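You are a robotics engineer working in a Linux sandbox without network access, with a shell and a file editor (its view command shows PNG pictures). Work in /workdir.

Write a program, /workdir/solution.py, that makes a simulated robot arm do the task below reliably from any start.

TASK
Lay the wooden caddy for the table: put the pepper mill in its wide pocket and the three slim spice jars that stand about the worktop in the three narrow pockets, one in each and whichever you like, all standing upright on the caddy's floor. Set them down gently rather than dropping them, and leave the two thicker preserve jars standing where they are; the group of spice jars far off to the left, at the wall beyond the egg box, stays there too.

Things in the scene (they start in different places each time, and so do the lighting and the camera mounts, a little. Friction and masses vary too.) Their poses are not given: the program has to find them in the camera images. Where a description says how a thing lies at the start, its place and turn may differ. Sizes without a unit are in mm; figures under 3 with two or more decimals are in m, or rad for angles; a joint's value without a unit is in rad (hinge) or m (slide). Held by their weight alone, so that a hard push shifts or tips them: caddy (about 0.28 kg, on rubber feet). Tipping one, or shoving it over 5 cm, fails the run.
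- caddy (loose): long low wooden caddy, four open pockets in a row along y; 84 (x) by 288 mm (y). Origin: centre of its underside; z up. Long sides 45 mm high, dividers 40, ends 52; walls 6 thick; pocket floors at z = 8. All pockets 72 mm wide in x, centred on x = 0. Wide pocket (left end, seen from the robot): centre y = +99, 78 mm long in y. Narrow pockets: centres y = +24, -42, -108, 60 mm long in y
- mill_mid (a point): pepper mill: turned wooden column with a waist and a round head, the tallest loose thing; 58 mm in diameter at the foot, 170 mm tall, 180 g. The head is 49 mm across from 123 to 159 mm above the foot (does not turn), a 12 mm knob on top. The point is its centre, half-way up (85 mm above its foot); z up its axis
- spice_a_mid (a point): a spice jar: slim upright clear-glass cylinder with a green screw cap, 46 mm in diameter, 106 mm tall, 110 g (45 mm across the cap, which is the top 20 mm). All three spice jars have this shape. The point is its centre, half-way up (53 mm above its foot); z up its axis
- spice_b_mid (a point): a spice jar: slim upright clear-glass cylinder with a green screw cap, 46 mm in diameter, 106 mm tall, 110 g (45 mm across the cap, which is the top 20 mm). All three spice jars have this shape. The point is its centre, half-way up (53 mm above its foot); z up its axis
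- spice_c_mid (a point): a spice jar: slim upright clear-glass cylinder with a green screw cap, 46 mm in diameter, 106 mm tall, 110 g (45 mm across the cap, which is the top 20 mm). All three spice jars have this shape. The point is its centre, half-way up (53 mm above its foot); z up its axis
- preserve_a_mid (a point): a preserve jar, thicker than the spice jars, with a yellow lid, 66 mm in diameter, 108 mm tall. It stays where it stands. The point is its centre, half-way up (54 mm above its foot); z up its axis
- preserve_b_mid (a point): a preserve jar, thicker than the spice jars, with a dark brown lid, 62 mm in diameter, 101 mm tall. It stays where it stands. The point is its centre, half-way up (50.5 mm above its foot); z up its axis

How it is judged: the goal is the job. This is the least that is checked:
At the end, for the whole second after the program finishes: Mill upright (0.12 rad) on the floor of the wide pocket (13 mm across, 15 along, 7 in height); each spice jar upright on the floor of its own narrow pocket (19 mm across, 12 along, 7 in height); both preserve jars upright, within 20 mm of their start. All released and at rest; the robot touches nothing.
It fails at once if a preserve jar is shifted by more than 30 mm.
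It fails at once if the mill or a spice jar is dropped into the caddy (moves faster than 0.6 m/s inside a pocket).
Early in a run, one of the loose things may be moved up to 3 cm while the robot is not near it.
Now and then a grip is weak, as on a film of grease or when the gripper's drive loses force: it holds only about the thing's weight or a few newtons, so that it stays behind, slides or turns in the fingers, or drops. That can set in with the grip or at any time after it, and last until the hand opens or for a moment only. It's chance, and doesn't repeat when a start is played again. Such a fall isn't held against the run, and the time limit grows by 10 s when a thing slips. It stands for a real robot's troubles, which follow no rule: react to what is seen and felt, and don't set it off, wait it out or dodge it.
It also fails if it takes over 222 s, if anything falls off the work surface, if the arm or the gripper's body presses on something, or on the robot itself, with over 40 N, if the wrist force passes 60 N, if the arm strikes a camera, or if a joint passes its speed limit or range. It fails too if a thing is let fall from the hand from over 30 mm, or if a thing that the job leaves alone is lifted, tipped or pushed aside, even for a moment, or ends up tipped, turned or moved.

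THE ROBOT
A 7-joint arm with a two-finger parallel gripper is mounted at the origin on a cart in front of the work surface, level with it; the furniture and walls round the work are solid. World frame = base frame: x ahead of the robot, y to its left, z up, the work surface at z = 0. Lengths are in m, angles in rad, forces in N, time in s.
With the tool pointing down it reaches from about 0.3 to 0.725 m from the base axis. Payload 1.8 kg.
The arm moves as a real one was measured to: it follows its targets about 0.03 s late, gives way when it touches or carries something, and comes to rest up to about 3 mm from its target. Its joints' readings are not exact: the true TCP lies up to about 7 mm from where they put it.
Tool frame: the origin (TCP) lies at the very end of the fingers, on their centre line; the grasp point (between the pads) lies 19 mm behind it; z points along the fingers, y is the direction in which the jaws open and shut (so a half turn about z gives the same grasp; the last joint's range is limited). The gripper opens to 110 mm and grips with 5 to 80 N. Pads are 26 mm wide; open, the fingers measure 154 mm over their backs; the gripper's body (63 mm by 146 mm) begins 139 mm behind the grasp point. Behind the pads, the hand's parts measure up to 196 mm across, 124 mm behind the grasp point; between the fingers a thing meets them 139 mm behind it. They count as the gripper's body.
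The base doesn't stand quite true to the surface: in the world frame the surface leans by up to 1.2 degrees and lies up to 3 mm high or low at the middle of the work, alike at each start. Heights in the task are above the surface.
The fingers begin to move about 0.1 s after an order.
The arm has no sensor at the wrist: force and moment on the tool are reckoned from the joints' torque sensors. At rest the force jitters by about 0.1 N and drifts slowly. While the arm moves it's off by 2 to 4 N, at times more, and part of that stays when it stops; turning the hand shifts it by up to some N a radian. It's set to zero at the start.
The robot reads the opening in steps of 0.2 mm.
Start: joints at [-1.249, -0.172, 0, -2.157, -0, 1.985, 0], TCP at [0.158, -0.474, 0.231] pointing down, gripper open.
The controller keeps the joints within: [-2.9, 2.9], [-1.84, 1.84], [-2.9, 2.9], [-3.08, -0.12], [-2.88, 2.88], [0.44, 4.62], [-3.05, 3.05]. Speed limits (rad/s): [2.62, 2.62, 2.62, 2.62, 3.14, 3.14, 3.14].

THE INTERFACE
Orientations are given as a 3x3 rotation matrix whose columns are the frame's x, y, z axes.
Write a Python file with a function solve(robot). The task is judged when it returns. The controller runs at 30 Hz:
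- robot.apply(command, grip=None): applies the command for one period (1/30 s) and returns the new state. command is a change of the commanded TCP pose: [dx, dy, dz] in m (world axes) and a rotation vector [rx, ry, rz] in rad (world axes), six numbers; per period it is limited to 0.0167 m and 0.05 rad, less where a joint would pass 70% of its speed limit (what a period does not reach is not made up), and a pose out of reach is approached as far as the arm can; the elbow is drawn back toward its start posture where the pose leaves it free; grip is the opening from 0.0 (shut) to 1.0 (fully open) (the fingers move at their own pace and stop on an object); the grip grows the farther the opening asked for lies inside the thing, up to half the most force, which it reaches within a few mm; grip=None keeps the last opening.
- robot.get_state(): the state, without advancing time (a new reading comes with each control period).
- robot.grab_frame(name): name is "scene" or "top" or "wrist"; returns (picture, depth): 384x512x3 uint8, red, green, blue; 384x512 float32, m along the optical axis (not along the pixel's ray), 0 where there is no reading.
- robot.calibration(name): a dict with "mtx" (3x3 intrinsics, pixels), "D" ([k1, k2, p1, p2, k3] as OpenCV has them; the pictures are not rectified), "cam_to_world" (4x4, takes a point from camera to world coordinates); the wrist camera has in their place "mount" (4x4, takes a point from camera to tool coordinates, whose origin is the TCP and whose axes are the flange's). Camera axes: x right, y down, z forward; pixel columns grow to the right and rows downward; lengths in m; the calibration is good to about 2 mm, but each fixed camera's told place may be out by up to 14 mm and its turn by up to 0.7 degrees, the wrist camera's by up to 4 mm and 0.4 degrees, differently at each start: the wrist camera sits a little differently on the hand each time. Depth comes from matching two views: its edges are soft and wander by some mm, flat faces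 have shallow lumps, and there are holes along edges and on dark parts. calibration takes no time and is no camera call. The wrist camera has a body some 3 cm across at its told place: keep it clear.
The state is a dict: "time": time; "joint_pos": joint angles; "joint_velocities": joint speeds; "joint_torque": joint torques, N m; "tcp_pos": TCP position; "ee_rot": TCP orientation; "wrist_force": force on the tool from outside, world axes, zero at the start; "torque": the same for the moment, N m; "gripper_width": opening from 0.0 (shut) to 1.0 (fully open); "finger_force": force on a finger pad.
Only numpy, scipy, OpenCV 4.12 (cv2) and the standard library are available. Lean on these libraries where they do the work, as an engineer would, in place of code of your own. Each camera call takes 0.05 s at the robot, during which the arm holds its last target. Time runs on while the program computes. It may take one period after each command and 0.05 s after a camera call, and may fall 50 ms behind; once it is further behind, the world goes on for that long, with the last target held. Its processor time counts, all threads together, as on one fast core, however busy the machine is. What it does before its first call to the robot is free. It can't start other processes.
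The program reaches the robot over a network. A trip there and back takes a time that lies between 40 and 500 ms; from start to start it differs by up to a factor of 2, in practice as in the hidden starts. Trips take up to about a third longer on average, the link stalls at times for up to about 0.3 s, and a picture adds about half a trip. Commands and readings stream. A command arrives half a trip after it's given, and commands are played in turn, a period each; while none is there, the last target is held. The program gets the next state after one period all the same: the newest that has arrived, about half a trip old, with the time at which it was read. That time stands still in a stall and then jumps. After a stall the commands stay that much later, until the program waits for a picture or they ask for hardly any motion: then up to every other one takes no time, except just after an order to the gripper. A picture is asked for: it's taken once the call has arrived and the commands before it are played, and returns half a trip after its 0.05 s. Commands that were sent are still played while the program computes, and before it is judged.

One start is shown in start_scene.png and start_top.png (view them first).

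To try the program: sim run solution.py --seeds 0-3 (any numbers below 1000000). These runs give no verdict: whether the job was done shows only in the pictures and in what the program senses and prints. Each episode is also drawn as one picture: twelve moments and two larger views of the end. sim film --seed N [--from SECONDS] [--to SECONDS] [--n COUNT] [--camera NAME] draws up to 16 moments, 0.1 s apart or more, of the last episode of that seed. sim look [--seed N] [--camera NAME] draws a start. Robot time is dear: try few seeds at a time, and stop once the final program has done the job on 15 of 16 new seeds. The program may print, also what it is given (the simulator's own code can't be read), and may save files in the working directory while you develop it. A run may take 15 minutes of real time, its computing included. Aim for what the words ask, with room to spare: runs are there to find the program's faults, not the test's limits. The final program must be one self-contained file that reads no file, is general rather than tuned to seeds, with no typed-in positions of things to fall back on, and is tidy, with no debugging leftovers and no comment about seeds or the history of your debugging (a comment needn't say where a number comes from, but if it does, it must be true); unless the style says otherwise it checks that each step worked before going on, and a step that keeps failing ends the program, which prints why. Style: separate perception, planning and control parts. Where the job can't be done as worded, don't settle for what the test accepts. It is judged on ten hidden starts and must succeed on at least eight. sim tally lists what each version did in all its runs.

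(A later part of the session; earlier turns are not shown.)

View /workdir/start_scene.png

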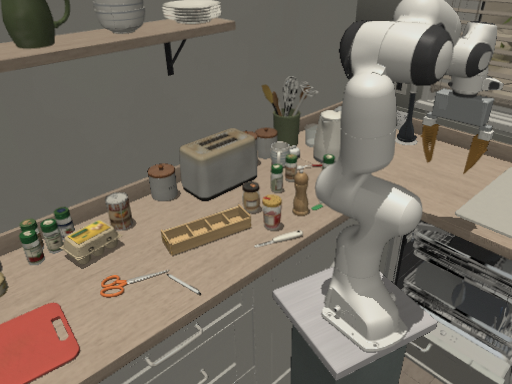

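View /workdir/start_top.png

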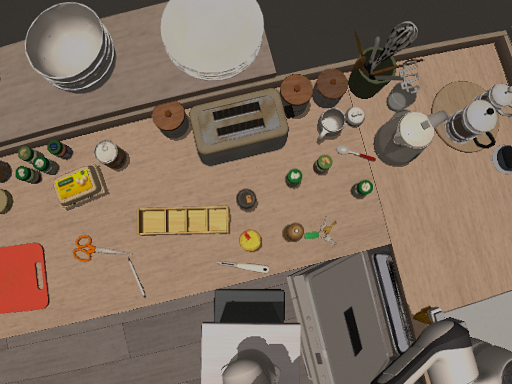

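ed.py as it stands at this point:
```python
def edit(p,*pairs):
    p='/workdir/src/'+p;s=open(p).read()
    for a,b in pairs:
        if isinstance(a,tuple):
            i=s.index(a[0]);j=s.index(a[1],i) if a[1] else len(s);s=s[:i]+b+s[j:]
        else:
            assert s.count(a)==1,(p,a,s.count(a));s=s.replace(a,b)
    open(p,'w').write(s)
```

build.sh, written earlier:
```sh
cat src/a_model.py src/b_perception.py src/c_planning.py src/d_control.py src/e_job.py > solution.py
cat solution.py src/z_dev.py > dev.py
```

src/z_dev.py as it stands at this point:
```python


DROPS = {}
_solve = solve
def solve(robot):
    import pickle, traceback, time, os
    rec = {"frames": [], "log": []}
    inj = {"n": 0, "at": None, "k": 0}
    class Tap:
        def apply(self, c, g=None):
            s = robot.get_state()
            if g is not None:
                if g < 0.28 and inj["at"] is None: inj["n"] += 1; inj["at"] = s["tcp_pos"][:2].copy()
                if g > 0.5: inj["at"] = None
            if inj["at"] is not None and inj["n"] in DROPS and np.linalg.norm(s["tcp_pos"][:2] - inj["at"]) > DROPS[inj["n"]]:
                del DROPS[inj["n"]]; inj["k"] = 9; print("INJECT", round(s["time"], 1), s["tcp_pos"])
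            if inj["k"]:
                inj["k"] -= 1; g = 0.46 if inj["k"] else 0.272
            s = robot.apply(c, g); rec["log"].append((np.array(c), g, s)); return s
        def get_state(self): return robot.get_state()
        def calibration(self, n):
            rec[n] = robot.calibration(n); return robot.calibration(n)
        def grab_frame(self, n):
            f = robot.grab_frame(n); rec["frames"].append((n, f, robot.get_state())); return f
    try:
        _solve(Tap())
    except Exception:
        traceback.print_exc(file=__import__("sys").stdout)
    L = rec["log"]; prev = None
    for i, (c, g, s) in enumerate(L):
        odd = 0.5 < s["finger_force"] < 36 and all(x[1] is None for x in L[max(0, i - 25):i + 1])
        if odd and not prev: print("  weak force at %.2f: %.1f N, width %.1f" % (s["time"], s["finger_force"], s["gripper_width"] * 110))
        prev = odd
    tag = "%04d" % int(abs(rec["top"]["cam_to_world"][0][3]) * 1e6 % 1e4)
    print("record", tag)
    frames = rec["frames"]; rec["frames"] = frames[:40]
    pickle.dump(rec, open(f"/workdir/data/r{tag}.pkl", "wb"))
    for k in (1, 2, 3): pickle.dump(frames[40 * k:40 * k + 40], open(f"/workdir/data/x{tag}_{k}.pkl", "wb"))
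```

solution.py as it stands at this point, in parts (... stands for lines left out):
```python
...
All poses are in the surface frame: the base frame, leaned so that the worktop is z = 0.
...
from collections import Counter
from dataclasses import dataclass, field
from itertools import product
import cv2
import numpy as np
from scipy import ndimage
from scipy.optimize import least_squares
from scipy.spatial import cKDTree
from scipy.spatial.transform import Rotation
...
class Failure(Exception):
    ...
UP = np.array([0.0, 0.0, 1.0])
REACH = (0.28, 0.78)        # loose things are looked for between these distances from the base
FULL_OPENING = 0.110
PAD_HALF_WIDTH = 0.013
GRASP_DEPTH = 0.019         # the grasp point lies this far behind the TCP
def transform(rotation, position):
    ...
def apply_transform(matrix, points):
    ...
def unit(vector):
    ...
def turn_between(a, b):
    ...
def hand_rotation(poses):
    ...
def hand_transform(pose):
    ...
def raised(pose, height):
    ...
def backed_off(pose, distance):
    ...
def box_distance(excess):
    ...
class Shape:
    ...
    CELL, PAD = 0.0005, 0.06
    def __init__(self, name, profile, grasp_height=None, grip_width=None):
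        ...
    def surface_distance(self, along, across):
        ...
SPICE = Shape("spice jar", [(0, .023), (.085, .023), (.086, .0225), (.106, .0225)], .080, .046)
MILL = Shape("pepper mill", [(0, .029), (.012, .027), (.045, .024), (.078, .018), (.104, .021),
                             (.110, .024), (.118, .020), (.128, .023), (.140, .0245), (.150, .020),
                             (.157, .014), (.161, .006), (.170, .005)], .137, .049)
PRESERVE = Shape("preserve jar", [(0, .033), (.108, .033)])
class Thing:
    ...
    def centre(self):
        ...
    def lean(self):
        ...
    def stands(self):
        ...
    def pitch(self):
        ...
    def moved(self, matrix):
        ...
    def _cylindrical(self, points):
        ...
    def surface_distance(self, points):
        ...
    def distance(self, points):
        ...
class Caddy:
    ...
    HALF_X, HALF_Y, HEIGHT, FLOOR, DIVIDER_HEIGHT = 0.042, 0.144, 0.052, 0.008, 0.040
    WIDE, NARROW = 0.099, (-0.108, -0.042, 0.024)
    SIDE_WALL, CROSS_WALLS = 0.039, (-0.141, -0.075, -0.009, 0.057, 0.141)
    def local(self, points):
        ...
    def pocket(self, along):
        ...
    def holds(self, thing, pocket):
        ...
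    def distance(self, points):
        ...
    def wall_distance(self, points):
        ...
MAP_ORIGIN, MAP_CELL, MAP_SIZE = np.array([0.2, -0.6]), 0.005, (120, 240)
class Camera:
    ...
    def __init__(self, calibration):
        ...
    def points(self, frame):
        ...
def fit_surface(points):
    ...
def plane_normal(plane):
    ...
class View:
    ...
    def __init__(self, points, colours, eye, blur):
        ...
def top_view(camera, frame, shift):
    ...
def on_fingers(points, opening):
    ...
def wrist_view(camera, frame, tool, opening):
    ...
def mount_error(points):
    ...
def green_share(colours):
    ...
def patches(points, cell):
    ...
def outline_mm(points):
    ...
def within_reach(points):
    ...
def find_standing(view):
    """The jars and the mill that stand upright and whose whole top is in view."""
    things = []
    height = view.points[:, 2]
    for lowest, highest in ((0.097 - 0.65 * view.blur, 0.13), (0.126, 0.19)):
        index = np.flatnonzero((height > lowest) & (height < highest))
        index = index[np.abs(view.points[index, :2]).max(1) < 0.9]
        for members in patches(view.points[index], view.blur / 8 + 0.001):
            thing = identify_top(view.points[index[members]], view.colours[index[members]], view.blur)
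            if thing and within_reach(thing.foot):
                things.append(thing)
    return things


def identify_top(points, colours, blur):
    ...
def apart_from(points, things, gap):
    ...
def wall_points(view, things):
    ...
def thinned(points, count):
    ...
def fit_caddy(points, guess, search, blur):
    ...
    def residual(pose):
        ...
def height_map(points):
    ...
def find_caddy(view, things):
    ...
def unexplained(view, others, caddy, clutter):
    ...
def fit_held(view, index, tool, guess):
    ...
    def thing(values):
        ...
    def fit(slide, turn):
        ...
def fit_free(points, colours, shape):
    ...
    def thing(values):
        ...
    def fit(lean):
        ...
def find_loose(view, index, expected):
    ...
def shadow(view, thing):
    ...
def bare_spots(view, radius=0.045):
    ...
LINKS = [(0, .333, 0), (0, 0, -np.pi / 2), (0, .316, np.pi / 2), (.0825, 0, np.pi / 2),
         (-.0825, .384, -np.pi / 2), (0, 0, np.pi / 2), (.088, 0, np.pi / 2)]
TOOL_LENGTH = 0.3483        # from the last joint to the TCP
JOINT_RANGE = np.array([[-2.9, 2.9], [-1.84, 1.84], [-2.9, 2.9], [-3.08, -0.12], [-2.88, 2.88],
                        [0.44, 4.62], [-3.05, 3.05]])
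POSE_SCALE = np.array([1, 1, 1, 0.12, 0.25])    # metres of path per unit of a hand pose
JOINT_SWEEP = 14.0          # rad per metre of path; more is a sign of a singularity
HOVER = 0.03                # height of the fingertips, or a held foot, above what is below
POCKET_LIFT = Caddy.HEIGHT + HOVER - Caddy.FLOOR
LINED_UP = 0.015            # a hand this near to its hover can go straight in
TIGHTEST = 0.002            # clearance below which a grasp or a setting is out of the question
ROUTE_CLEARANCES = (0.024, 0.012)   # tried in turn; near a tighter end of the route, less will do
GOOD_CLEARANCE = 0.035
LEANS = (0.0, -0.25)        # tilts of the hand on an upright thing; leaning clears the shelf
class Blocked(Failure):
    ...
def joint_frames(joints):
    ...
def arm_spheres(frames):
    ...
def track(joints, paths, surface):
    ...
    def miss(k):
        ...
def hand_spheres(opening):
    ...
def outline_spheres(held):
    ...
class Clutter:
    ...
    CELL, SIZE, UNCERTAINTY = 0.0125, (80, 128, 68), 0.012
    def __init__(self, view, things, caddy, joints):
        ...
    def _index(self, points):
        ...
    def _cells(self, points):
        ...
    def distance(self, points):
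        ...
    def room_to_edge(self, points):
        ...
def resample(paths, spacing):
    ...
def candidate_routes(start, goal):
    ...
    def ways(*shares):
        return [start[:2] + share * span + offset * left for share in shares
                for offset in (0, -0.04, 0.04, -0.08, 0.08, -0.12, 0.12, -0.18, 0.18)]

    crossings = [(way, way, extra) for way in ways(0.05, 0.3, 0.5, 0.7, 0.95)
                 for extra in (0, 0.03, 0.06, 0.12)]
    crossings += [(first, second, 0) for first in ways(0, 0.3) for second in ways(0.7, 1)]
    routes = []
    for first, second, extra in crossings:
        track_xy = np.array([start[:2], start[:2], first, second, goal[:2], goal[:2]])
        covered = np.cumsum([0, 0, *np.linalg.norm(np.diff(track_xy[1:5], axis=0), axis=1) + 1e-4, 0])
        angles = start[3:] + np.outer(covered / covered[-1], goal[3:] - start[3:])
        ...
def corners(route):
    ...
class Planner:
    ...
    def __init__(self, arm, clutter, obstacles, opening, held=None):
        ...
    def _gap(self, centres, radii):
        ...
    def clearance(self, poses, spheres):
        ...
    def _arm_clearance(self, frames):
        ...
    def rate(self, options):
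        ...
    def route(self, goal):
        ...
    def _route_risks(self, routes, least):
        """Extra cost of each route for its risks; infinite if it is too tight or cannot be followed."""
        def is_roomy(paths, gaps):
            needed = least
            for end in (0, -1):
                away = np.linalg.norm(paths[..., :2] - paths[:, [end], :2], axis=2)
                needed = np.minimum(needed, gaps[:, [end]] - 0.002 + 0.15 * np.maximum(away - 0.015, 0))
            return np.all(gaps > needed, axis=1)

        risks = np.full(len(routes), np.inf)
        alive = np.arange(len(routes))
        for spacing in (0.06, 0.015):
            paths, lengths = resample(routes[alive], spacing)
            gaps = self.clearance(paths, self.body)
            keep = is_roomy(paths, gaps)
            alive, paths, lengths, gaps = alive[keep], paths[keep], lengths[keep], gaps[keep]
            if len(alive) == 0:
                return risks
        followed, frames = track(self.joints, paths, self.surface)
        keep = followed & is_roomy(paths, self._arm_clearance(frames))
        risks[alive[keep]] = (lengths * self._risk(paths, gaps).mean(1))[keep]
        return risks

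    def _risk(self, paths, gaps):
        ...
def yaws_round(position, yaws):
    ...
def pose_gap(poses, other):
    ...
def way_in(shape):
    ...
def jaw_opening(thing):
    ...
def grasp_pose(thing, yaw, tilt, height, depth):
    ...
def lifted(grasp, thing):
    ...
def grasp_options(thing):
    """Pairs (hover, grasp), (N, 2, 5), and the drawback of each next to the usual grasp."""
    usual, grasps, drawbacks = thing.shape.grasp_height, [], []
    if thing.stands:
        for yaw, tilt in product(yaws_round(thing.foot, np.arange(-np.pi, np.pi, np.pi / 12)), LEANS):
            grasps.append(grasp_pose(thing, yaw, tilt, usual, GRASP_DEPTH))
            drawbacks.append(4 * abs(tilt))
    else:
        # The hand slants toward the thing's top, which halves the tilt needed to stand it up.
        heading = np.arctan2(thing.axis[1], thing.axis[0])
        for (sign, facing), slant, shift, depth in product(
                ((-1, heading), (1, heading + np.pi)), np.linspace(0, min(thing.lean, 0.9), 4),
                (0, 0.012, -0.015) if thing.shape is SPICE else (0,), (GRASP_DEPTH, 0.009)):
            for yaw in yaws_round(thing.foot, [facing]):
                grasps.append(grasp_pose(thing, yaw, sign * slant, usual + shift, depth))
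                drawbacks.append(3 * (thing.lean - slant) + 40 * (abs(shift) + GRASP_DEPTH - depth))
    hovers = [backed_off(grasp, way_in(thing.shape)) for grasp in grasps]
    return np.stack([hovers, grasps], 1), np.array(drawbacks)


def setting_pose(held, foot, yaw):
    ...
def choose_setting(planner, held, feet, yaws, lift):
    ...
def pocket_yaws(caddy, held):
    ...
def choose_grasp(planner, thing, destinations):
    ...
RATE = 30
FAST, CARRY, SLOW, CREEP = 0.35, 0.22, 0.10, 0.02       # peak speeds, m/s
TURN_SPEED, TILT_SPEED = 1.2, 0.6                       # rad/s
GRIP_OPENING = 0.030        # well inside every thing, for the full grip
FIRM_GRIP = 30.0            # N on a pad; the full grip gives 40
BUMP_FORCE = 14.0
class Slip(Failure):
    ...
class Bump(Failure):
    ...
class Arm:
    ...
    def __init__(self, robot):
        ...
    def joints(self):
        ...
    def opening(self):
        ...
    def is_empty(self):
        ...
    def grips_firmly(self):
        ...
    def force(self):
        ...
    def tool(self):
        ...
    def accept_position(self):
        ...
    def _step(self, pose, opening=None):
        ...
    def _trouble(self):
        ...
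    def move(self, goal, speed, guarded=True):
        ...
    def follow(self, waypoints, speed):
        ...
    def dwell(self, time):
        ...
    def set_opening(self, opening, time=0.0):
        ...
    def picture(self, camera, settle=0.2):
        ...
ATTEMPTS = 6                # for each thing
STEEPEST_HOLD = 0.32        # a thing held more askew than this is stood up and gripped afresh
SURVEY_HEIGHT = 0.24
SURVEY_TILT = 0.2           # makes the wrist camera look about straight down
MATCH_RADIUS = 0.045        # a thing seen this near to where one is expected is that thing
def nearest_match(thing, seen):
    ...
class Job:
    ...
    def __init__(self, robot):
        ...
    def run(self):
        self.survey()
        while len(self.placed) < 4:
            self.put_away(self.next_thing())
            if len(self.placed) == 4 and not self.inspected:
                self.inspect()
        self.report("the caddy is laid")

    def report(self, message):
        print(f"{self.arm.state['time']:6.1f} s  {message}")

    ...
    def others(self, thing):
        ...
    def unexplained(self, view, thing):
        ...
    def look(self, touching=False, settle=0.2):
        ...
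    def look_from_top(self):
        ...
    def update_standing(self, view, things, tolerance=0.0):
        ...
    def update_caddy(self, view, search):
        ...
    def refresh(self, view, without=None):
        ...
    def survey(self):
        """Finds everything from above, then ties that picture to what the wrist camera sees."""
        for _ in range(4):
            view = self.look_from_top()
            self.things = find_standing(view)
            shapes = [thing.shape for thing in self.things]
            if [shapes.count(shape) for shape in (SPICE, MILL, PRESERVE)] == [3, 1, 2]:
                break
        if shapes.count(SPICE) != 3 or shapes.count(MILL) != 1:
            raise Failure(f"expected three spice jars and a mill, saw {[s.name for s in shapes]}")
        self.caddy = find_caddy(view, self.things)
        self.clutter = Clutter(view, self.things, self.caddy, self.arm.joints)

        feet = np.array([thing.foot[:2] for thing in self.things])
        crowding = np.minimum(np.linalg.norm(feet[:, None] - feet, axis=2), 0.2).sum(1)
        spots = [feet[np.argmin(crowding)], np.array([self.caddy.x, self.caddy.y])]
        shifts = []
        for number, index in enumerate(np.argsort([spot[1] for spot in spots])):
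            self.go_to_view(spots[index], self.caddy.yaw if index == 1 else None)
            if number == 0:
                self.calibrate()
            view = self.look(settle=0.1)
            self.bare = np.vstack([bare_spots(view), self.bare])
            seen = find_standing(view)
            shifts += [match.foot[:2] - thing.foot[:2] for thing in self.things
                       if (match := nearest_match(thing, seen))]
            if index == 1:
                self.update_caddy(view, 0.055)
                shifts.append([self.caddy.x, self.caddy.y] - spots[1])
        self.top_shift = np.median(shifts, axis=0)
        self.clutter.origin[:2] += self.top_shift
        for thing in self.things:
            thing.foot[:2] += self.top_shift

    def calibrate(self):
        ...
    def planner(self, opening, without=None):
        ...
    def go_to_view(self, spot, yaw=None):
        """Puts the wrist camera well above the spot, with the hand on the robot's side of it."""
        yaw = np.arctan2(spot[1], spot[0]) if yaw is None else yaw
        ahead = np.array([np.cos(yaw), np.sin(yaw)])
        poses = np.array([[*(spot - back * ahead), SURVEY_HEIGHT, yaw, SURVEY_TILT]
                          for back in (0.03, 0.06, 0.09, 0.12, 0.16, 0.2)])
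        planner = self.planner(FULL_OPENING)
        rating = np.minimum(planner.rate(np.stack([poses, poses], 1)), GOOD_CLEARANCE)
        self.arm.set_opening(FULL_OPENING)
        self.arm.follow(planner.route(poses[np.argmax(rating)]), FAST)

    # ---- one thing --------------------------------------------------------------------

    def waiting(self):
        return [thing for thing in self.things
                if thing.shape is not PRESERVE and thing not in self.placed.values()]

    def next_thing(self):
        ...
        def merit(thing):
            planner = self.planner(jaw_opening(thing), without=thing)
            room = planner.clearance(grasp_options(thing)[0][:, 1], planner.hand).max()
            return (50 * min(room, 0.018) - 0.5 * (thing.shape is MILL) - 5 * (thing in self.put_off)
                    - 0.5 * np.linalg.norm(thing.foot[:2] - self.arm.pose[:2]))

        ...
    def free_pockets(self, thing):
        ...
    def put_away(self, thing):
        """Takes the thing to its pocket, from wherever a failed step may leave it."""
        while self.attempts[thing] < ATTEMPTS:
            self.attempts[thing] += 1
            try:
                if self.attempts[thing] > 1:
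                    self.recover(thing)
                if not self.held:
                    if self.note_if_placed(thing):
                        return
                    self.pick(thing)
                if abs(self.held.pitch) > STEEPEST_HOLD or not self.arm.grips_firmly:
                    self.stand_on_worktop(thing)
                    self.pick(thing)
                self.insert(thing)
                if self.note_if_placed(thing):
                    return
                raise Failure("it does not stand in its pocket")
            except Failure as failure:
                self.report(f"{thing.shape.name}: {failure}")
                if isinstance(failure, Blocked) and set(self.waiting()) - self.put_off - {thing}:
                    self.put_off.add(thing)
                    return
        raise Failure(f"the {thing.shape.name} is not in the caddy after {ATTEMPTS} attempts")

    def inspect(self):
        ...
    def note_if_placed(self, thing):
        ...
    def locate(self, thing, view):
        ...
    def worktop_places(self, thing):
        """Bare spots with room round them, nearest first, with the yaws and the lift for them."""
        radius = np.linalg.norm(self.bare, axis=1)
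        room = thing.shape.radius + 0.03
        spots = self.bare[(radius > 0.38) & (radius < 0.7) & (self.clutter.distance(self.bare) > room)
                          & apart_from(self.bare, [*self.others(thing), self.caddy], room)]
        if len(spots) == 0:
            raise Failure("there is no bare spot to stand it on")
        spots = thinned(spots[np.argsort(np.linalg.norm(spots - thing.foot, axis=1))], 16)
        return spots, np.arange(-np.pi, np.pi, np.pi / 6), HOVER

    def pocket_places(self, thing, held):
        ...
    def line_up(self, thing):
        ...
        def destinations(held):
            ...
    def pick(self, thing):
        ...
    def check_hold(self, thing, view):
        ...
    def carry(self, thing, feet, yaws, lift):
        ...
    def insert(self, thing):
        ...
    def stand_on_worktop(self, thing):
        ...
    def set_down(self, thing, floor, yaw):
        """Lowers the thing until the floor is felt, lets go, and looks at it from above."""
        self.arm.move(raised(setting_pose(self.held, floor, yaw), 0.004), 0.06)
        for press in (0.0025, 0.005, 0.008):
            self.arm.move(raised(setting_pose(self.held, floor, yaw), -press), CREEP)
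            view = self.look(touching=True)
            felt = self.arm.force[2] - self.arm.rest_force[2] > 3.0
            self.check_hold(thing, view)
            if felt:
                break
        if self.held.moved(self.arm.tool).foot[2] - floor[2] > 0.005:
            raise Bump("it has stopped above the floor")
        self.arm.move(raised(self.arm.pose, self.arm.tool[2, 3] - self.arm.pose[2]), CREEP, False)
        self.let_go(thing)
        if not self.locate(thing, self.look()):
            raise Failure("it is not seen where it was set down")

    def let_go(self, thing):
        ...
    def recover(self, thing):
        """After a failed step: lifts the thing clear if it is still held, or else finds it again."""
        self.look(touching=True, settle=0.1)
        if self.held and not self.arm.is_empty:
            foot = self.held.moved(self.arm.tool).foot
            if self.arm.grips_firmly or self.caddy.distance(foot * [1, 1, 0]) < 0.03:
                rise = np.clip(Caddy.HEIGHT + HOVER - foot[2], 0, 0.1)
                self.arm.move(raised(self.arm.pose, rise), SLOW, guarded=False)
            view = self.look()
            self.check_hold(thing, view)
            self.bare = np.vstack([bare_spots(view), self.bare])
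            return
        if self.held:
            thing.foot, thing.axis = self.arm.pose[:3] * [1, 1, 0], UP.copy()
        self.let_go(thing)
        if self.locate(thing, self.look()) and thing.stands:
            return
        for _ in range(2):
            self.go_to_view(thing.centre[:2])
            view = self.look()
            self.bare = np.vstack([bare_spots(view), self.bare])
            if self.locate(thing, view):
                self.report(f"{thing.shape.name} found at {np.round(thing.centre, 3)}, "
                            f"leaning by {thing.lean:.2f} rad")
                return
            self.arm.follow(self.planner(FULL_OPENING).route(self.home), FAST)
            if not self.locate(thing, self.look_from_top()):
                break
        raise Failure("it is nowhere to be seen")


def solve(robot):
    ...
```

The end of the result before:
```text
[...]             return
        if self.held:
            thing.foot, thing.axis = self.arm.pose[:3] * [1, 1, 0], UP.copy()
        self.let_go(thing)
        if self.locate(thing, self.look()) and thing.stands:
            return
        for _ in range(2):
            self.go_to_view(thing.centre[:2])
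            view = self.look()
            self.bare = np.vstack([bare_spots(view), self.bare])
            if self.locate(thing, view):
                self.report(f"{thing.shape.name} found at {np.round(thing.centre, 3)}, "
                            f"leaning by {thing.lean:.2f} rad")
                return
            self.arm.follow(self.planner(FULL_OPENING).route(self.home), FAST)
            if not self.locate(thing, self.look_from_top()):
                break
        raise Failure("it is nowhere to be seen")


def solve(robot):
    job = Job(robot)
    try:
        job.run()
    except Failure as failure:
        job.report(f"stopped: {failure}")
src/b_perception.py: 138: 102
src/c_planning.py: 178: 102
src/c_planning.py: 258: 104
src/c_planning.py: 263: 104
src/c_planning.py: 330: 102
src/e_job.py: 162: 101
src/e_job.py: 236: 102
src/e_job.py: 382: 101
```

```bash
cd /workdir; python3 - <<'E'
from ed import edit
edit('e_job.py',
("        self.survey()\n","        self.survey()\n        self.register()\n"),
('"""Finds everything from above, then ties that picture to what the wrist camera sees."""','"""Finds the things, the caddy and the clutter in the overhead picture."""'),
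(("        feet = np.array([thing.foot[:2] for thing in self.things])","        self.clutter.origin"),'''    def register(self):
        """Ties the overhead picture to what the wrist camera sees.

        It takes the median over at least three things, as any one of them may have been moved.
        """
        feet = np.array([thing.foot[:2] for thing in self.things])
        crowding = np.minimum(np.linalg.norm(feet[:, None] - feet, axis=2), 0.2).sum(1)
        caddy_spot = np.array([self.caddy.x, self.caddy.y])
        crowded, *rest = feet[np.argsort(crowding)]
        shifts = {}
        for number, spot in enumerate(sorted([crowded, caddy_spot], key=lambda xy: xy[1]) + rest):
            if number >= 2 and len(shifts) >= 3:
                break
            self.go_to_view(spot, self.caddy.yaw if spot is caddy_spot else None)
            if number == 0:
                self.calibrate()
            view = self.look(settle=0.1)
            self.bare = np.vstack([bare_spots(view), self.bare])
            seen = find_standing(view)
            for thing in self.things:
                if match := nearest_match(thing, seen):
                    shifts[thing] = match.foot[:2] - thing.foot[:2]
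            if spot is caddy_spot:
                self.update_caddy(view, 0.055)
                shifts[self.caddy] = [self.caddy.x, self.caddy.y] - caddy_spot
        self.top_shift = np.median(list(shifts.values()), axis=0)
'''),
("""        self.arm.follow(planner.route(poses[np.argmax(rating)]), FAST)
""","""        try:
            self.arm.follow(planner.route(poses[np.argmax(rating)]), FAST)
        except Bump as bump:
            self.report(f"{bump}; going on slowly")
            self.arm.picture("wrist")
            self.arm.accept_position()
            self.arm.follow(self.planner(FULL_OPENING).route(poses[np.argmax(rating)]), SLOW)
"""),
("""        while self.attempts[thing] < ATTEMPTS:
""","""        reason = "it does not stay in its pocket"
        while self.attempts[thing] < ATTEMPTS:
"""),
("""                self.report(f"{thing.shape.name}: {failure}")
""","""                reason = str(failure)
                self.report(f"{thing.shape.name}: {reason}")
"""),
('f"the {thing.shape.name} is not in the caddy after {ATTEMPTS} attempts"','f"gave up on the {thing.shape.name} after {ATTEMPTS} attempts: {reason}"'),
("""            return (50 * min(room, 0.018) - 0.5 * (thing.shape is MILL) - 5 * (thing in self.put_off)
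                    - 0.5 * np.linalg.norm(thing.foot[:2] - self.arm.pose[:2]))""","""            way = np.linalg.norm(thing.foot[:2] - self.arm.pose[:2])
            return (50 * min(room, 0.018) - 0.5 * way - 0.5 * (thing.shape is MILL)
                    - 5 * (thing in self.put_off))"""),
("""        spots = self.bare[(radius > 0.38) & (radius < 0.7) & (self.clutter.distance(self.bare) > room)
""","""        spots = self.bare[(radius > 0.38) & (radius < 0.7)
                          & (self.clutter.distance(self.bare) > room)
"""),
("lifts the thing clear if it is still held, or else finds it again.","lifts the thing clear if it is still held, or finds it again."),
("""        self.report("the caddy is laid")

    def report(self, message):
        print(f"{self.arm.state['time']:6.1f} s  {message}")
""","""        self.report("the caddy is laid")

    def report(self, message):
        print(f"{self.arm.state['time']:6.1f} s  {message}")
"""),
('"""Lowers the thing until the floor is felt, lets go, and looks at it from above."""','"""Lowers the thing until the floor is felt or seen reached, lets go, and looks at it."""'),
)
edit('b_perception.py',
("""            thing = identify_top(view.points[index[members]], view.colours[index[members]], view.blur)
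""","""            patch = index[members]
            thing = identify_top(view.points[patch], view.colours[patch], view.blur)
"""))
edit('c_planning.py',
("""        covered = np.cumsum([0, 0, *np.linalg.norm(np.diff(track_xy[1:5], axis=0), axis=1) + 1e-4, 0])
""","""        legs = np.linalg.norm(np.diff(track_xy[1:5], axis=0), axis=1) + 1e-4
        covered = np.cumsum([0, 0, *legs, 0])
"""),
("Extra cost of each route for its risks; infinite if it is too tight or cannot be followed.","Extra cost of each route for its risks; infinite if too tight or not to be followed."),
("""                needed = np.minimum(needed, gaps[:, [end]] - 0.002 + 0.15 * np.maximum(away - 0.015, 0))
""","""                widening = 0.15 * np.maximum(away - 0.015, 0)
                needed = np.minimum(needed, gaps[:, [end]] - 0.002 + widening)
"""),
("""        for yaw, tilt in product(yaws_round(thing.foot, np.arange(-np.pi, np.pi, np.pi / 12)), LEANS):
""","""        yaws = yaws_round(thing.foot, np.arange(-np.pi, np.pi, np.pi / 12))
        for yaw, tilt in product(yaws, LEANS):
"""))
E
sh build.sh; awk 'length>100{print FILENAME": "FNR": "length}' solution.py; sed -e 's/^DROPS = {}/DROPS = {1: 0.02, 5: 0.03}/' -e 's/inj\["k"\] -= 1; g = 0.46 if inj\["k"\] else 0.272/inj["k"] = 0; g = (s["gripper_width"] * 110 + 1.2) \/ 110/' dev.py > inj.py; sim run inj.py --seeds 35; sed -n 1,880p solution.py
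```

```text
seed 35: ran (129.51 s, 4.44 s of it while the program computed)
  peaks (forces smoothed over 0.04 s; joint_speed as a share of its limit): {'wrist_N': 5.9, 'joint_speed': 0.38}
  printed:
    INJECT 19.6 [ 0.59985979 -0.24316056  0.14316119]
      20.3 s  spice jar: the grip has weakened
      33.9 s  spice jar: the grip is weak (15 N)
      51.8 s  spice jar placed, +1.4 mm across and +0.2 mm along from the pocket's centre
      68.1 s  spice jar placed, +1.7 mm across and -0.9 mm along from the pocket's centre
    INJECT 77.3 [ 0.45429638 -0.08386371  0.14284606]
      78.0 s  spice jar: the grip has weakened
     102.1 s  spice jar placed, +1.2 mm across and +0.1 mm along from the pocket's centre
     123.8 s  pepper mill placed, +1.7 mm across and -0.9 mm along from the pocket's centre
     127.9 s  the caddy is laid
      weak force at 21.31: 5.5 N, width 43.5
      weak force at 79.00: 14.2 N, width 43.0
    record 0067
seed 35 drawn, picture: /workdir/pics/film_50_35.png
1 run
"""Lay the caddy: the pepper mill into its wide pocket, three spice jars into the narrow ones.

Parts: model (known shapes), perception, planning, control, and the job that ties them together.
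All poses are in the surface frame: the base frame, leaned so that the worktop is z = 0.
A hand pose is (x, y, z, yaw, tilt): the jaws stay level and the hand tilts about their axis.
"""
from collections import Counter
from dataclasses import dataclass, field
from itertools import product

import cv2
import numpy as np
from scipy import ndimage
from scipy.optimize import least_squares
from scipy.spatial import cKDTree
from scipy.spatial.transform import Rotation

cv2.setNumThreads(1)


class Failure(Exception):
    """A step did not work; the message says why."""


# ======================================================================================
# Model
# ======================================================================================

UP = np.array([0.0, 0.0, 1.0])
REACH = (0.28, 0.78)        # loose things are looked for between these distances from the base
FULL_OPENING = 0.110
PAD_HALF_WIDTH = 0.013
GRASP_DEPTH = 0.019         # the grasp point lies this far behind the TCP


def transform(rotation, position):
    matrix = np.eye(4)
    matrix[:3, :3], matrix[:3, 3] = rotation, position
    return matrix


def apply_transform(matrix, points):
    return points @ matrix[:3, :3].T + matrix[:3, 3]


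def unit(vector):
    return vector / np.linalg.norm(vector)


def turn_between(a, b):
    """The smallest rotation that takes direction a to direction b."""
    return Rotation.align_vectors([b], [a])[0].as_matrix()


def hand_rotation(poses):
    """Tool orientation of one hand pose or of an array of them."""
    yaw, tilt = poses[..., 3], poses[..., 4]
    cy, sy, ct, st = np.cos(yaw), np.sin(yaw), np.cos(tilt), np.sin(tilt)
    return np.stack([np.stack([cy * ct, sy, cy * st], -1),
                     np.stack([sy * ct, -cy, sy * st], -1),
                     np.stack([st, 0 * st, -ct], -1)], -2)


def hand_transform(pose):
    return transform(hand_rotation(pose), pose[:3])


def raised(pose, height):
    return pose + [0, 0, height, 0, 0]


def backed_off(pose, distance):
    """The hand pose drawn back along the fingers."""
    return pose - np.r_[distance * hand_rotation(pose)[:, 2], 0, 0]


def box_distance(excess):
    """Signed distance to a box, from the excess over its half sizes along each axis."""
    outside = np.sqrt(sum(np.maximum(e, 0) ** 2 for e in excess))
    return outside + np.minimum(np.maximum.reduce(excess), 0)


class Shape:
    """A solid of revolution, given by (height, radius) pairs from the foot up."""
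    CELL, PAD = 0.0005, 0.06

    def __init__(self, name, profile, grasp_height=None, grip_width=None):
        self.name, self.grasp_height, self.grip_width = name, grasp_height, grip_width
        heights, radii = np.array(profile).T
        self.height, self.radius = heights[-1], radii.max()
        h = np.arange(-self.PAD, self.height + self.PAD, self.CELL)
        r = np.arange(0, self.radius + self.PAD, self.CELL)
        solid = r < np.interp(h, heights, radii, left=0, right=0)[:, None]
        edt = ndimage.distance_transform_edt
        self._table = np.where(solid, 0.5 - edt(solid), edt(~solid) - 0.5) * self.CELL

    def surface_distance(self, along, across):
        index = [(along + self.PAD) / self.CELL, across / self.CELL]
        return ndimage.map_coordinates(self._table, index, order=1, mode="nearest")


SPICE = Shape("spice jar", [(0, .023), (.085, .023), (.086, .0225), (.106, .0225)], .080, .046)
MILL = Shape("pepper mill", [(0, .029), (.012, .027), (.045, .024), (.078, .018), (.104, .021),
                             (.110, .024), (.118, .020), (.128, .023), (.140, .0245), (.150, .020),
                             (.157, .014), (.161, .006), (.170, .005)], .137, .049)
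PRESERVE = Shape("preserve jar", [(0, .033), (.108, .033)])


@dataclass(eq=False)
class Thing:
    """A jar or the mill: the centre of its foot and the direction from there to its top."""
    shape: Shape
    foot: np.ndarray
    axis: np.ndarray = field(default_factory=UP.copy)

    @property
    def centre(self):
        return self.foot + self.axis * self.shape.height / 2

    @property
    def lean(self):
        return np.arccos(np.clip(self.axis[2], -1, 1))

    @property
    def stands(self):
        return self.lean < 0.05

    @property
    def pitch(self):
        """For a thing in tool coordinates: the hand's tilt at which it is upright."""
        return np.arctan2(self.axis[0], -self.axis[2])

    def moved(self, matrix):
        return Thing(self.shape, apply_transform(matrix, self.foot), matrix[:3, :3] @ self.axis)

    def _cylindrical(self, points):
        offset = points - self.foot
        along = offset @ self.axis
        square = np.einsum("...i,...i", offset, offset)
        return along, np.sqrt(np.maximum(square - along ** 2, 0))

    def surface_distance(self, points):
        """Signed distance to the true outline; it levels off at Shape.PAD."""
        return self.shape.surface_distance(*self._cylindrical(points))

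    def distance(self, points):
        """Signed distance to the bounding cylinder."""
        along, across = self._cylindrical(points)
        half = self.shape.height / 2
        return box_distance([across - self.shape.radius, np.abs(along - half) - half])


@dataclass(eq=False)
class Caddy:
    """The caddy's origin on the surface and its turn."""
    x: float
    y: float
    yaw: float

    HALF_X, HALF_Y, HEIGHT, FLOOR, DIVIDER_HEIGHT = 0.042, 0.144, 0.052, 0.008, 0.040
    WIDE, NARROW = 0.099, (-0.108, -0.042, 0.024)
    SIDE_WALL, CROSS_WALLS = 0.039, (-0.141, -0.075, -0.009, 0.057, 0.141)

    def local(self, points):
        c, s = np.cos(self.yaw), np.sin(self.yaw)
        dx, dy = points[..., 0] - self.x, points[..., 1] - self.y
        return c * dx + s * dy, c * dy - s * dx

    def pocket(self, along):
        """Centre of the floor of the pocket at this place along the caddy."""
        return np.array([self.x - along * np.sin(self.yaw), self.y + along * np.cos(self.yaw),
                         self.FLOOR])

    def holds(self, thing, pocket):
        """Whether the thing stands upright in this pocket."""
        x, y = self.local(thing.foot)
        return (thing.stands and abs(x) < 0.017 and abs(y - pocket) < 0.013
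                and abs(thing.foot[2] - self.FLOOR) < 0.006)

    def distance(self, points):
        """Signed distance to the bounding box."""
        x, y = self.local(points)
        return box_distance([np.abs(x) - self.HALF_X, np.abs(y) - self.HALF_Y,
                             points[..., 2] - self.HEIGHT])

    def wall_distance(self, points):
        """Distance, seen from above, to the nearest wall's centre line."""
        x, y = self.local(points)
        over_x = np.abs(x) - self.SIDE_WALL
        over_y = np.abs(y) - self.CROSS_WALLS[-1]
        to_cross = np.minimum.reduce([np.abs(y - wall) for wall in self.CROSS_WALLS])
        return np.minimum(np.hypot(over_x, np.maximum(over_y, 0)),
                          np.hypot(to_cross, np.maximum(over_x, 0)))


# ======================================================================================
# Perception
# ======================================================================================

MAP_ORIGIN, MAP_CELL, MAP_SIZE = np.array([0.2, -0.6]), 0.005, (120, 240)


class Camera:
    """Turns a camera's frames into coloured points in its own coordinates."""

    def __init__(self, calibration):
        rows, columns = np.mgrid[:384, :512].astype(np.float32)
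        pixels = np.stack([columns, rows], -1).reshape(-1, 1, 2)
        rays = cv2.undistortPoints(pixels, np.asarray(calibration["mtx"]),
                                   np.asarray(calibration["D"])).reshape(384, 512, 2)
        self.rays = np.dstack([rays, np.ones((384, 512))])
        self.pose = np.array(calibration["mount" if "mount" in calibration else "cam_to_world"])

    def points(self, frame):
        """Points and colours, without the stray readings that float between near and far."""
        picture, depth = frame
        window = np.ones((3, 3), np.uint8)
        nearest = cv2.erode(np.where(depth > 0, depth, np.float32(9)), window)
        valid = (depth > 0) & (cv2.dilate(depth, window) - nearest < 0.06 * depth)
        return self.rays[valid] * depth[valid, None], picture[valid]


def fit_surface(points):
    """Coefficients (a, b, c) of the worktop's plane z = a x + b y + c."""
    near = points[::11]
    near = near[(np.abs(near[:, 2]) < 0.05) & (near[:, 0] > 0.2)]
    if len(near) < 200:
        raise Failure("the worktop is not in view")
    design = np.c_[near[:, :2], np.ones(len(near))]
    plane = np.array([0, 0, np.percentile(near[:, 2], 35)])
    for band in (0.015, 0.008, 0.005, 0.003, 0.003):
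        inside = np.abs(design @ plane - near[:, 2]) < band
        plane = np.linalg.lstsq(design[inside], near[inside, 2], rcond=None)[0]
    return plane


def plane_normal(plane):
    return unit(np.array([-plane[0], -plane[1], 1.0]))


class View:
    """Coloured points, levelled on the worktop as that same picture shows it.

    unlevel takes them back to where the joints' readings put them, which is where the hand
    must be sent; eye is the camera's place; blur is how much too narrow a top may look.
    """

    def __init__(self, points, colours, eye, blur):
        self.plane = fit_surface(points)
        below_eye = eye * [1, 1, 0]
        lean = turn_between(UP, plane_normal(self.plane))
        height = self.plane @ [eye[0], eye[1], 1]
        self.unlevel = transform(lean, below_eye + height * UP - lean @ below_eye)
        self.points = apply_transform(np.linalg.inv(self.unlevel), points)
        self.colours, self.eye, self.blur = colours, eye, blur


def top_view(camera, frame, shift):
    """The overhead picture, levelled on the worktop and shifted sideways."""
    points, colours = camera.points(frame)
    level = turn_between(plane_normal(fit_surface(apply_transform(camera.pose, points))), UP)
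    pose = transform(level @ camera.pose[:3, :3], camera.pose[:3, 3] + np.r_[shift, 0])
    return View(apply_transform(pose, points), colours, pose[:3, 3], blur=0.027)


def on_fingers(points, opening):
    """Which of these points, in tool coordinates, belong to the hand."""
    x, y, z = points.T
    return (((z < 0.012) & (np.abs(x) < 0.03) & (np.abs(y) > opening / 2 - 0.005)
             & (np.abs(y) < opening / 2 + 0.022 - 0.35 * z)) | (z < -0.105))


def wrist_view(camera, frame, tool, opening):
    """The wrist picture without the hand."""
    points, colours = camera.points(frame)
    points = apply_transform(camera.pose, points)
    keep = ~on_fingers(points, opening)
    eye = apply_transform(tool, camera.pose[:3, 3])
    return View(apply_transform(tool, points[keep]), colours[keep], eye, blur=0.008)


def mount_error(points):
    """Sideways error of the wrist camera's mount, from the open fingers in tool coordinates."""
    x, y, z = points.T
    half = FULL_OPENING / 2
    errors = []
    for side in (1, -1):
        finger = (z > -0.09) & (z < -0.03) & (np.abs(x) < 0.03) & (np.abs(side * y - half) < 0.03)
        inner = finger & (np.abs(x) < 0.005)
        front = finger & (np.abs(side * y - half - 0.012) < 0.004)
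        if min(inner.sum(), front.sum()) < 30:
            raise Failure("the wrist camera does not show the fingers")
        errors.append([np.median(x[front]) - PAD_HALF_WIDTH, np.median(y[inner]) - side * half, 0])
    return np.mean(errors, axis=0)


def green_share(colours):
    if len(colours) == 0:
        return 0.0
    hue, saturation, _ = cv2.cvtColor(colours[None], cv2.COLOR_RGB2HSV)[0].T
    return np.mean((hue > 36) & (hue < 90) & (saturation > 60))


def patches(points, cell):
    """Indices of the groups of points that hang together, seen from above."""
    if len(points) == 0:
        return []
    i, j = ((points[:, :2] - points[:, :2].min(0)) / cell + 2).astype(int).T
    grid = np.zeros((i.max() + 3, j.max() + 3), np.uint8)
    grid[i, j] = 1
    grid = cv2.morphologyEx(grid, cv2.MORPH_CLOSE, np.ones((3, 3), np.uint8))
    labels = cv2.connectedComponents(grid)[1][i, j]
    return [np.flatnonzero(labels == label) for label in np.flatnonzero(np.bincount(labels) >= 25)]


def outline_mm(points):
    return cv2.convexHull(points[:, :2].astype(np.float32) * 1000)


def within_reach(points):
    radius = np.hypot(points[..., 0], points[..., 1])
    return (radius > REACH[0]) & (radius < REACH[1]) & (points[..., 0] > 0.25)


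def find_standing(view):
    """The jars and the mill that stand upright and whose whole top is in view."""
    things = []
    height = view.points[:, 2]
    for lowest, highest in ((0.097 - 0.65 * view.blur, 0.13), (0.126, 0.19)):
        index = np.flatnonzero((height > lowest) & (height < highest))
        index = index[np.abs(view.points[index, :2]).max(1) < 0.9]
        for members in patches(view.points[index], view.blur / 8 + 0.001):
            patch = index[members]
            thing = identify_top(view.points[patch], view.colours[patch], view.blur)
            if thing and within_reach(thing.foot):
                things.append(thing)
    return things


def identify_top(points, colours, blur):
    """The standing thing of which these points are the top, or None."""
    top = np.percentile(points[:, 2], 85)
    if 0.140 < top < 0.180:
        shape, width, crown = MILL, 0.049, points[:, 2] > top - 0.022
    elif 0.090 < top < 0.122:
        crown = points[:, 2] > top - blur
        shape, width = (SPICE, 0.045) if green_share(colours[crown]) > 0.12 else (PRESERVE, 0.062)
    else:
        return None
    outline = outline_mm(points[crown])
    short, long = np.sort(cv2.minAreaRect(outline)[1]) / 1000
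    if short < width - blur or long > width + 0.013:
        return None
    moments = cv2.moments(outline)
    return Thing(shape, np.array([moments["m10"], moments["m01"], 0]) / moments["m00"] / 1000)
< truncated lines 374-605 >
...OINT_RANGE[:, 0] + 0.05, JOINT_RANGE[:, 0] + 0.22)
    highest = np.clip(joints + 0.08, JOINT_RANGE[:, 1] - 0.22, JOINT_RANGE[:, 1] - 0.05)
    joints = np.tile(joints, (len(paths), 1))
    followed = np.ones(len(paths), bool)
    frames, history = joint_frames(joints), []

    def miss(k):
        tool = frames[:, 6, :3]
        tcp = tool[..., 3] + TOOL_LENGTH * tool[..., 2]
        turn = 0.5 * np.cross(tool[..., :3], rotations[:, k], axis=1).sum(2)
        return tcp, np.c_[positions[:, k] - tcp, turn]

    # The first pose is taken three times, as the joints' readings may lag behind it.
    for count, k in enumerate([0, 0, *range(paths.shape[1])]):
        tcp, error = miss(k)
        axes = frames[:, :, :3, 2]
        columns = np.concatenate([np.cross(axes, tcp[:, None] - frames[:, :, :3, 3]), axes], 2)
        jacobian = columns.transpose(0, 2, 1)
        stride = np.linalg.norm((paths[:, k] - paths[:, max(k - 1, 0)]) * POSE_SCALE, axis=1)
        posture = joints * [0, 0, -1.5, 0, 0, 0, 0] * stride[:, None]
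        error = error[..., None] - jacobian @ posture[..., None]
        step = columns @ np.linalg.solve(jacobian @ columns + 1e-4 * np.eye(6), error)
        joints = np.clip(joints + posture + step[..., 0], lowest, highest)
        frames = joint_frames(joints)
        if count >= 2:
            followed &= np.all(np.abs(miss(k)[1]) < [0.008] * 3 + [0.03] * 3, axis=1)
            followed &= np.abs(step[..., 0]).max(1) < JOINT_SWEEP * stride + 0.01
            history.append(frames)
    return followed, np.stack(history, 1)


def hand_spheres(opening):
    """Rows (x, y, z, radius), in tool coordinates, round the fingers, body, camera and flange."""
    finger = [(0.008, -0.014, 0.015), (0.011, -0.032, 0.017), (0.013, -0.052, 0.019),
              (0.016, -0.075, 0.021), (0.020, -0.100, 0.024), (0.022, -0.135, 0.030)]
    spheres = [(0, side * (opening / 2 + y), z, r) for side in (1, -1) for y, z, r in finger]
    spheres += [(0, y, z, 0.044) for y in (-0.05, 0, 0.05) for z in (-0.18, -0.22)]
    spheres += [(0.074, 0, -0.23, 0.035), (0, 0, -0.28, 0.055), (0, 0, -0.34, 0.055),
                (0, 0, -0.385, 0.055)]
    return np.array(spheres)


def outline_spheres(held):
    """Rows (x, y, z, 0) on the outline of a held thing, in tool coordinates."""
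    angles = np.linspace(0, 2 * np.pi, 8, endpoint=False)[:, None]
    jaws = np.array([0, 1, 0])
    ring = held.shape.radius * (np.cos(angles) * jaws + np.sin(angles) * np.cross(jaws, held.axis))
    points = np.vstack([held.foot + share * held.shape.height * held.axis + ring
                        for share in (0, 0.45, 0.9)])
    return np.c_[points, np.zeros(len(points))]


class Clutter:
    """Distance to the furniture and to all that is not part of the job, from the overhead view."""
    CELL, SIZE, UNCERTAINTY = 0.0125, (80, 128, 68), 0.012

    def __init__(self, view, things, caddy, joints):
        self.origin = np.array([0.0, -0.8, 0.0])
        frames = joint_frames(joints[None])[0]
        chain = np.vstack([np.zeros(3), frames[:, :3, 3], frames[6, :3] @ [0, 0, TOOL_LENGTH, 1]])
        arm = np.linspace(chain[:-1], chain[1:], 8).reshape(-1, 3)
        points = view.points[view.points[:, 2] > 0.022]
        shadows = [shadow(view, thing) for thing in things]
        points = points[apart_from(points, [*things, *shadows, caddy], 0.022)]
        points = points[cKDTree(arm).query(points)[0] > 0.2]
        counts = np.zeros(self.SIZE, int)
        np.add.at(counts, tuple(self._cells(points)), 1)
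        solid = (counts > 0) & (ndimage.uniform_filter(27.0 * counts, 3) > 5.5)
        # Low things reach down to the worktop; high ones, such as the shelf, are thin slabs.
        low = int(0.45 / self.CELL)
        solid[..., :low] = np.logical_or.accumulate(solid[..., low - 1::-1], axis=2)[..., ::-1]
        from_above = np.logical_or.accumulate(solid[..., :low - 1:-1], axis=2)
        solid[..., low:] = (from_above & (np.cumsum(from_above, axis=2) <= 3))[..., ::-1]
        void = np.zeros(self.SIZE[:2], bool)
        points = view.points[view.points[:, 2] < -0.05]
        # Where the rays to these points pass the worktop's level, there is no worktop.
        points = view.eye + (points - view.eye) * (view.eye[2] / (view.eye[2] - points[:, 2:]))
        void[tuple(self._cells(points)[:2])] = True
        self._edge = ndimage.distance_transform_edt(~ndimage.binary_opening(void)) * self.CELL
        self._field = ndimage.distance_transform_edt(~solid) * self.CELL - self.UNCERTAINTY

    def _index(self, points):
        return np.moveaxis((points - self.origin) / self.CELL, -1, 0)

    def _cells(self, points):
        cells = np.round(self._index(points)).astype(int)
        return cells[:, np.all((cells.T >= 0) & (cells.T < self.SIZE), axis=1)]

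    def distance(self, points):
        return ndimage.map_coordinates(self._field, self._index(points), order=1, mode="nearest")

    def room_to_edge(self, points):
        return ndimage.map_coordinates(self._edge, self._index(points)[:2], order=1, mode="nearest")


def resample(paths, spacing):
    """Poses at even steps along polylines (N, W, 5), and the polylines' lengths."""
    legs = np.linalg.norm(np.diff(paths, axis=1) * POSE_SCALE, axis=2)
    marks = np.c_[np.zeros(len(paths)), np.cumsum(legs + 1e-9, axis=1)]
    lengths = marks[:, -1]
    at = lengths[:, None] * np.linspace(0, 1, int(lengths.max() / spacing) + 2)
    shares = np.clip((at[:, :, None] - marks[:, None, :-1]) / (legs[:, None] + 1e-9), 0, 1)
    return paths[:, :1] + shares @ np.diff(paths, axis=1), lengths


def candidate_routes(start, goal):
    """Polylines (N, 6, 5) that rise, cross over by way of up to two points, and come down."""
    span = goal[:2] - start[:2]
    ahead = unit(span) if np.linalg.norm(span) > 0.01 else np.array([1.0, 0.0])
    left = np.array([-ahead[1], ahead[0]])

    def ways(*shares):
        return [start[:2] + share * span + offset * left for share in shares
                for offset in (0, -0.04, 0.04, -0.08, 0.08, -0.12, 0.12, -0.18, 0.18)]

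    crossings = [(way, way, extra) for way in ways(0.05, 0.3, 0.5, 0.7, 0.95)
                 for extra in (0, 0.03, 0.06, 0.12)]
    crossings += [(first, second, 0) for first in ways(0, 0.3) for second in ways(0.7, 1)]
    routes = []
    for first, second, extra in crossings:
        track_xy = np.array([start[:2], start[:2], first, second, goal[:2], goal[:2]])
        legs = np.linalg.norm(np.diff(track_xy[1:5], axis=0), axis=1) + 1e-4
        covered = np.cumsum([0, 0, *legs, 0])
        angles = start[3:] + np.outer(covered / covered[-1], goal[3:] - start[3:])
        z = max(start[2], goal[2]) + extra
        for z_start in [start[2], z][:1 + (z > start[2] + 0.01)]:
            for z_goal in [goal[2], z][:1 + (z > goal[2] + 0.01)]:
                routes.append(np.c_[track_xy, [start[2], z_start, z, z, z_goal, goal[2]], angles])
    return np.array(routes)


def corners(route):
    """The route's waypoints after the start, without those where it does not turn."""
    kept = [route[0]]
    for pose, following in zip(route[1:], route[2:]):
        before, after = np.linalg.norm(pose - kept[-1]), np.linalg.norm(following - pose)
        if before + after - np.linalg.norm(following - kept[-1]) > 1e-4:
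            kept.append(pose)
    return kept[1:] + [route[-1]]


class Planner:
    """Chooses among poses and routes for the arm as it is now, among the given obstacles."""

    def __init__(self, arm, clutter, obstacles, opening, held=None):
        self.start, self.joints, self.surface = arm.pose, arm.joints, arm.surface
        self.clutter, self.obstacles, self.held = clutter, obstacles, held
        self.hand = hand_spheres(opening)
        self.body = np.vstack([self.hand, outline_spheres(held)]) if held else self.hand

    def _gap(self, centres, radii):
        gap = np.minimum(self.clutter.distance(centres), centres[..., 2])
        low = centres[..., 2] - radii < 0.24
        for obstacle in self.obstacles:
            gap[low] = np.minimum(gap[low], obstacle.distance(centres[low]))
        return (gap - radii).min(-1)

    def clearance(self, poses, spheres):
        centres = spheres[:, :3] @ np.swapaxes(hand_rotation(poses), -1, -2) + poses[..., None, :3]
        return self._gap(centres, spheres[:, 3])

    def _arm_clearance(self, frames):
        centres, radii = arm_spheres(frames.reshape(-1, 7, 4, 4))
        centres = apply_transform(np.linalg.inv(self.surface), centres)
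        return self._gap(centres, radii).reshape(frames.shape[:-3])

    def rate(self, options):
        """Clearance of each option (N, W, 5) from its last but one pose to its last.

        The poses before lead up to it; an option that the arm cannot follow rates -1.
        """
        options = np.asarray(options)
        rating = self.clearance(np.linspace(options[:, -2], options[:, -1], 7), self.hand).min(0)
        rating = np.minimum(rating, self.clearance(options[:, -2], self.body))
        free = np.flatnonzero(rating > 0)
        if len(free):
            starts = np.tile(self.start, (len(free), 1, 1))
            paths, _ = resample(np.concatenate([starts, options[free]], 1), 0.02)
            followed, frames = track(self.joints, paths, self.surface)
            arm = self._arm_clearance(frames[:, -3:]).min(1)
            rating[free] = np.where(followed, np.minimum(rating[free], arm), -1)
        return rating

    def route(self, goal):
        """Waypoints of a short, low and roomy way to the goal."""
        routes = candidate_routes(self.start, goal)
        costs = resample(routes, 1.0)[1] + (8.0 if self.held else 0.3) * routes[:, 2, 2]
        costs += 0.04 * np.sum(np.abs(np.diff(routes, axis=1)).sum(2) > 0.005, axis=1)
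        order = np.argsort(costs)
        for least in ROUTE_CLEARANCES:
            best_cost, best = np.inf, None
            for batch in np.split(order, range(8, len(order), 48)):
                if costs[batch[0]] >= best_cost:
                    break
                totals = costs[batch] + self._route_risks(routes[batch], least)
                if totals.min() < best_cost:
                    best_cost, best = totals.min(), routes[batch[np.argmin(totals)]]
            if best is not None:
                return corners(best)
        raise Failure(f"no free way to {np.round(goal[:3], 2)}")

    def _route_risks(self, routes, least):
        """Extra cost of each route for its risks; infinite if too tight or not to be followed."""
        def is_roomy(paths, gaps):
            needed = least
            for end in (0, -1):
                away = np.linalg.norm(paths[..., :2] - paths[:, [end], :2], axis=2)
                widening = 0.15 * np.maximum(away - 0.015, 0)
                needed = np.minimum(needed, gaps[:, [end]] - 0.002 + widening)
            return np.all(gaps > needed, axis=1)

        risks = np.full(len(routes), np.inf)
        alive = np.arange(len(routes))
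        for spacing in (0.06, 0.015):
            paths, lengths = resample(routes[alive], spacing)
            gaps = self.clearance(paths, self.body)
            keep = is_roomy(paths, gaps)
            alive, paths, lengths, gaps = alive[keep], paths[keep], lengths[keep], gaps[keep]
            if len(alive) == 0:
                return risks
        followed, frames = track(self.joints, paths, self.surface)
        keep = followed & is_roomy(paths, self._arm_clearance(frames))
        risks[alive[keep]] = (lengths * self._risk(paths, gaps).mean(1))[keep]
        return risks

    def _risk(self, paths, gaps):
        """Cost per metre of passing close to things, and of a load over them or near the edge."""
        risk = 12 * np.maximum(1 - gaps / GOOD_CLEARANCE, 0) ** 2
        if self.held:
            below = paths[..., :3] * [1, 1, 0] + [0, 0, 0.03]
            risk += 6 * np.maximum(1 - self.clutter.room_to_edge(below) / 0.1, 0)
            for obstacle in self.obstacles:
                risk += 1.5 * (obstacle.distance(below) < 0.03)
        return risk


def yaws_round(position, yaws):
    """All the turns of these yaws that the last joint might reach at this position."""
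    bearing = np.arctan2(position[1], position[0])
    return [yaw + 2 * np.pi * turns for yaw in yaws for turns in (-1, 0, 1)
            if abs(yaw + 2 * np.pi * turns - bearing) < 3.6]


def pose_gap(poses, other):
    """How far the hand must move, with turns counted as the way that a point on it goes."""
    return np.linalg.norm((poses - other) * POSE_SCALE, axis=-1)


def way_in(shape):
    """Length of the straight way between a grasp and the hover above it."""
    return shape.height + HOVER - shape.grasp_height + GRASP_DEPTH


def jaw_opening(thing):
    """How wide the jaws open round the thing: narrowly for one that has fallen."""
    return thing.shape.grip_width + (0.024 if thing.stands else 0.016)


def grasp_pose(thing, yaw, tilt, height, depth):
    """The fingertips this deep past the thing's axis at this height on it, clear of the worktop."""
    pose = backed_off(np.r_[thing.foot + thing.axis * height, yaw, tilt], -depth)
    lowest = 0.007 + PAD_HALF_WIDTH * abs(np.sin(tilt))
    return backed_off(pose, max(lowest - pose[2], 0) / np.cos(tilt))


def lifted(grasp, thing):
    """Where the hand goes once it has gripped: up, or along a thing that leans in a pocket."""
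    way_out = thing.axis if thing.lean < 0.8 else unit(thing.axis * (thing.lean < 1.4) + UP)
    return grasp + np.r_[(Caddy.HEIGHT + HOVER) * way_out, 0, 0]


def grasp_options(thing):
    """Pairs (hover, grasp), (N, 2, 5), and the drawback of each next to the usual grasp."""
    usual, grasps, drawbacks = thing.shape.grasp_height, [], []
    if thing.stands:
        yaws = yaws_round(thing.foot, np.arange(-np.pi, np.pi, np.pi / 12))
        for yaw, tilt in product(yaws, LEANS):
            grasps.append(grasp_pose(thing, yaw, tilt, usual, GRASP_DEPTH))
            drawbacks.append(4 * abs(tilt))
    else:
        # The hand slants toward the thing's top, which halves the tilt needed to stand it up.
        heading = np.arctan2(thing.axis[1], thing.axis[0])
        for (sign, facing), slant, shift, depth in product(
                ((-1, heading), (1, heading + np.pi)), np.linspace(0, min(thing.lean, 0.9), 4),
                (0, 0.012, -0.015) if thing.shape is SPICE else (0,), (GRASP_DEPTH, 0.009)):
            for yaw in yaws_round(thing.foot, [facing]):
                grasps.append(grasp_pose(thing, yaw, sign * slant, usual + shift, depth))
                drawbacks.append(3 * (thing.lean - slant) + 40 * (abs(shift) + GRASP_DEPTH - depth))
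    hovers = [backed_off(grasp, way_in(thing.shape)) for grasp in grasps]
    return np.stack([hovers, grasps], 1), np.array(drawbacks)


def setting_pose(held, foot, yaw):
    """The hand pose at which the held thing stands upright with its foot at this place."""
```

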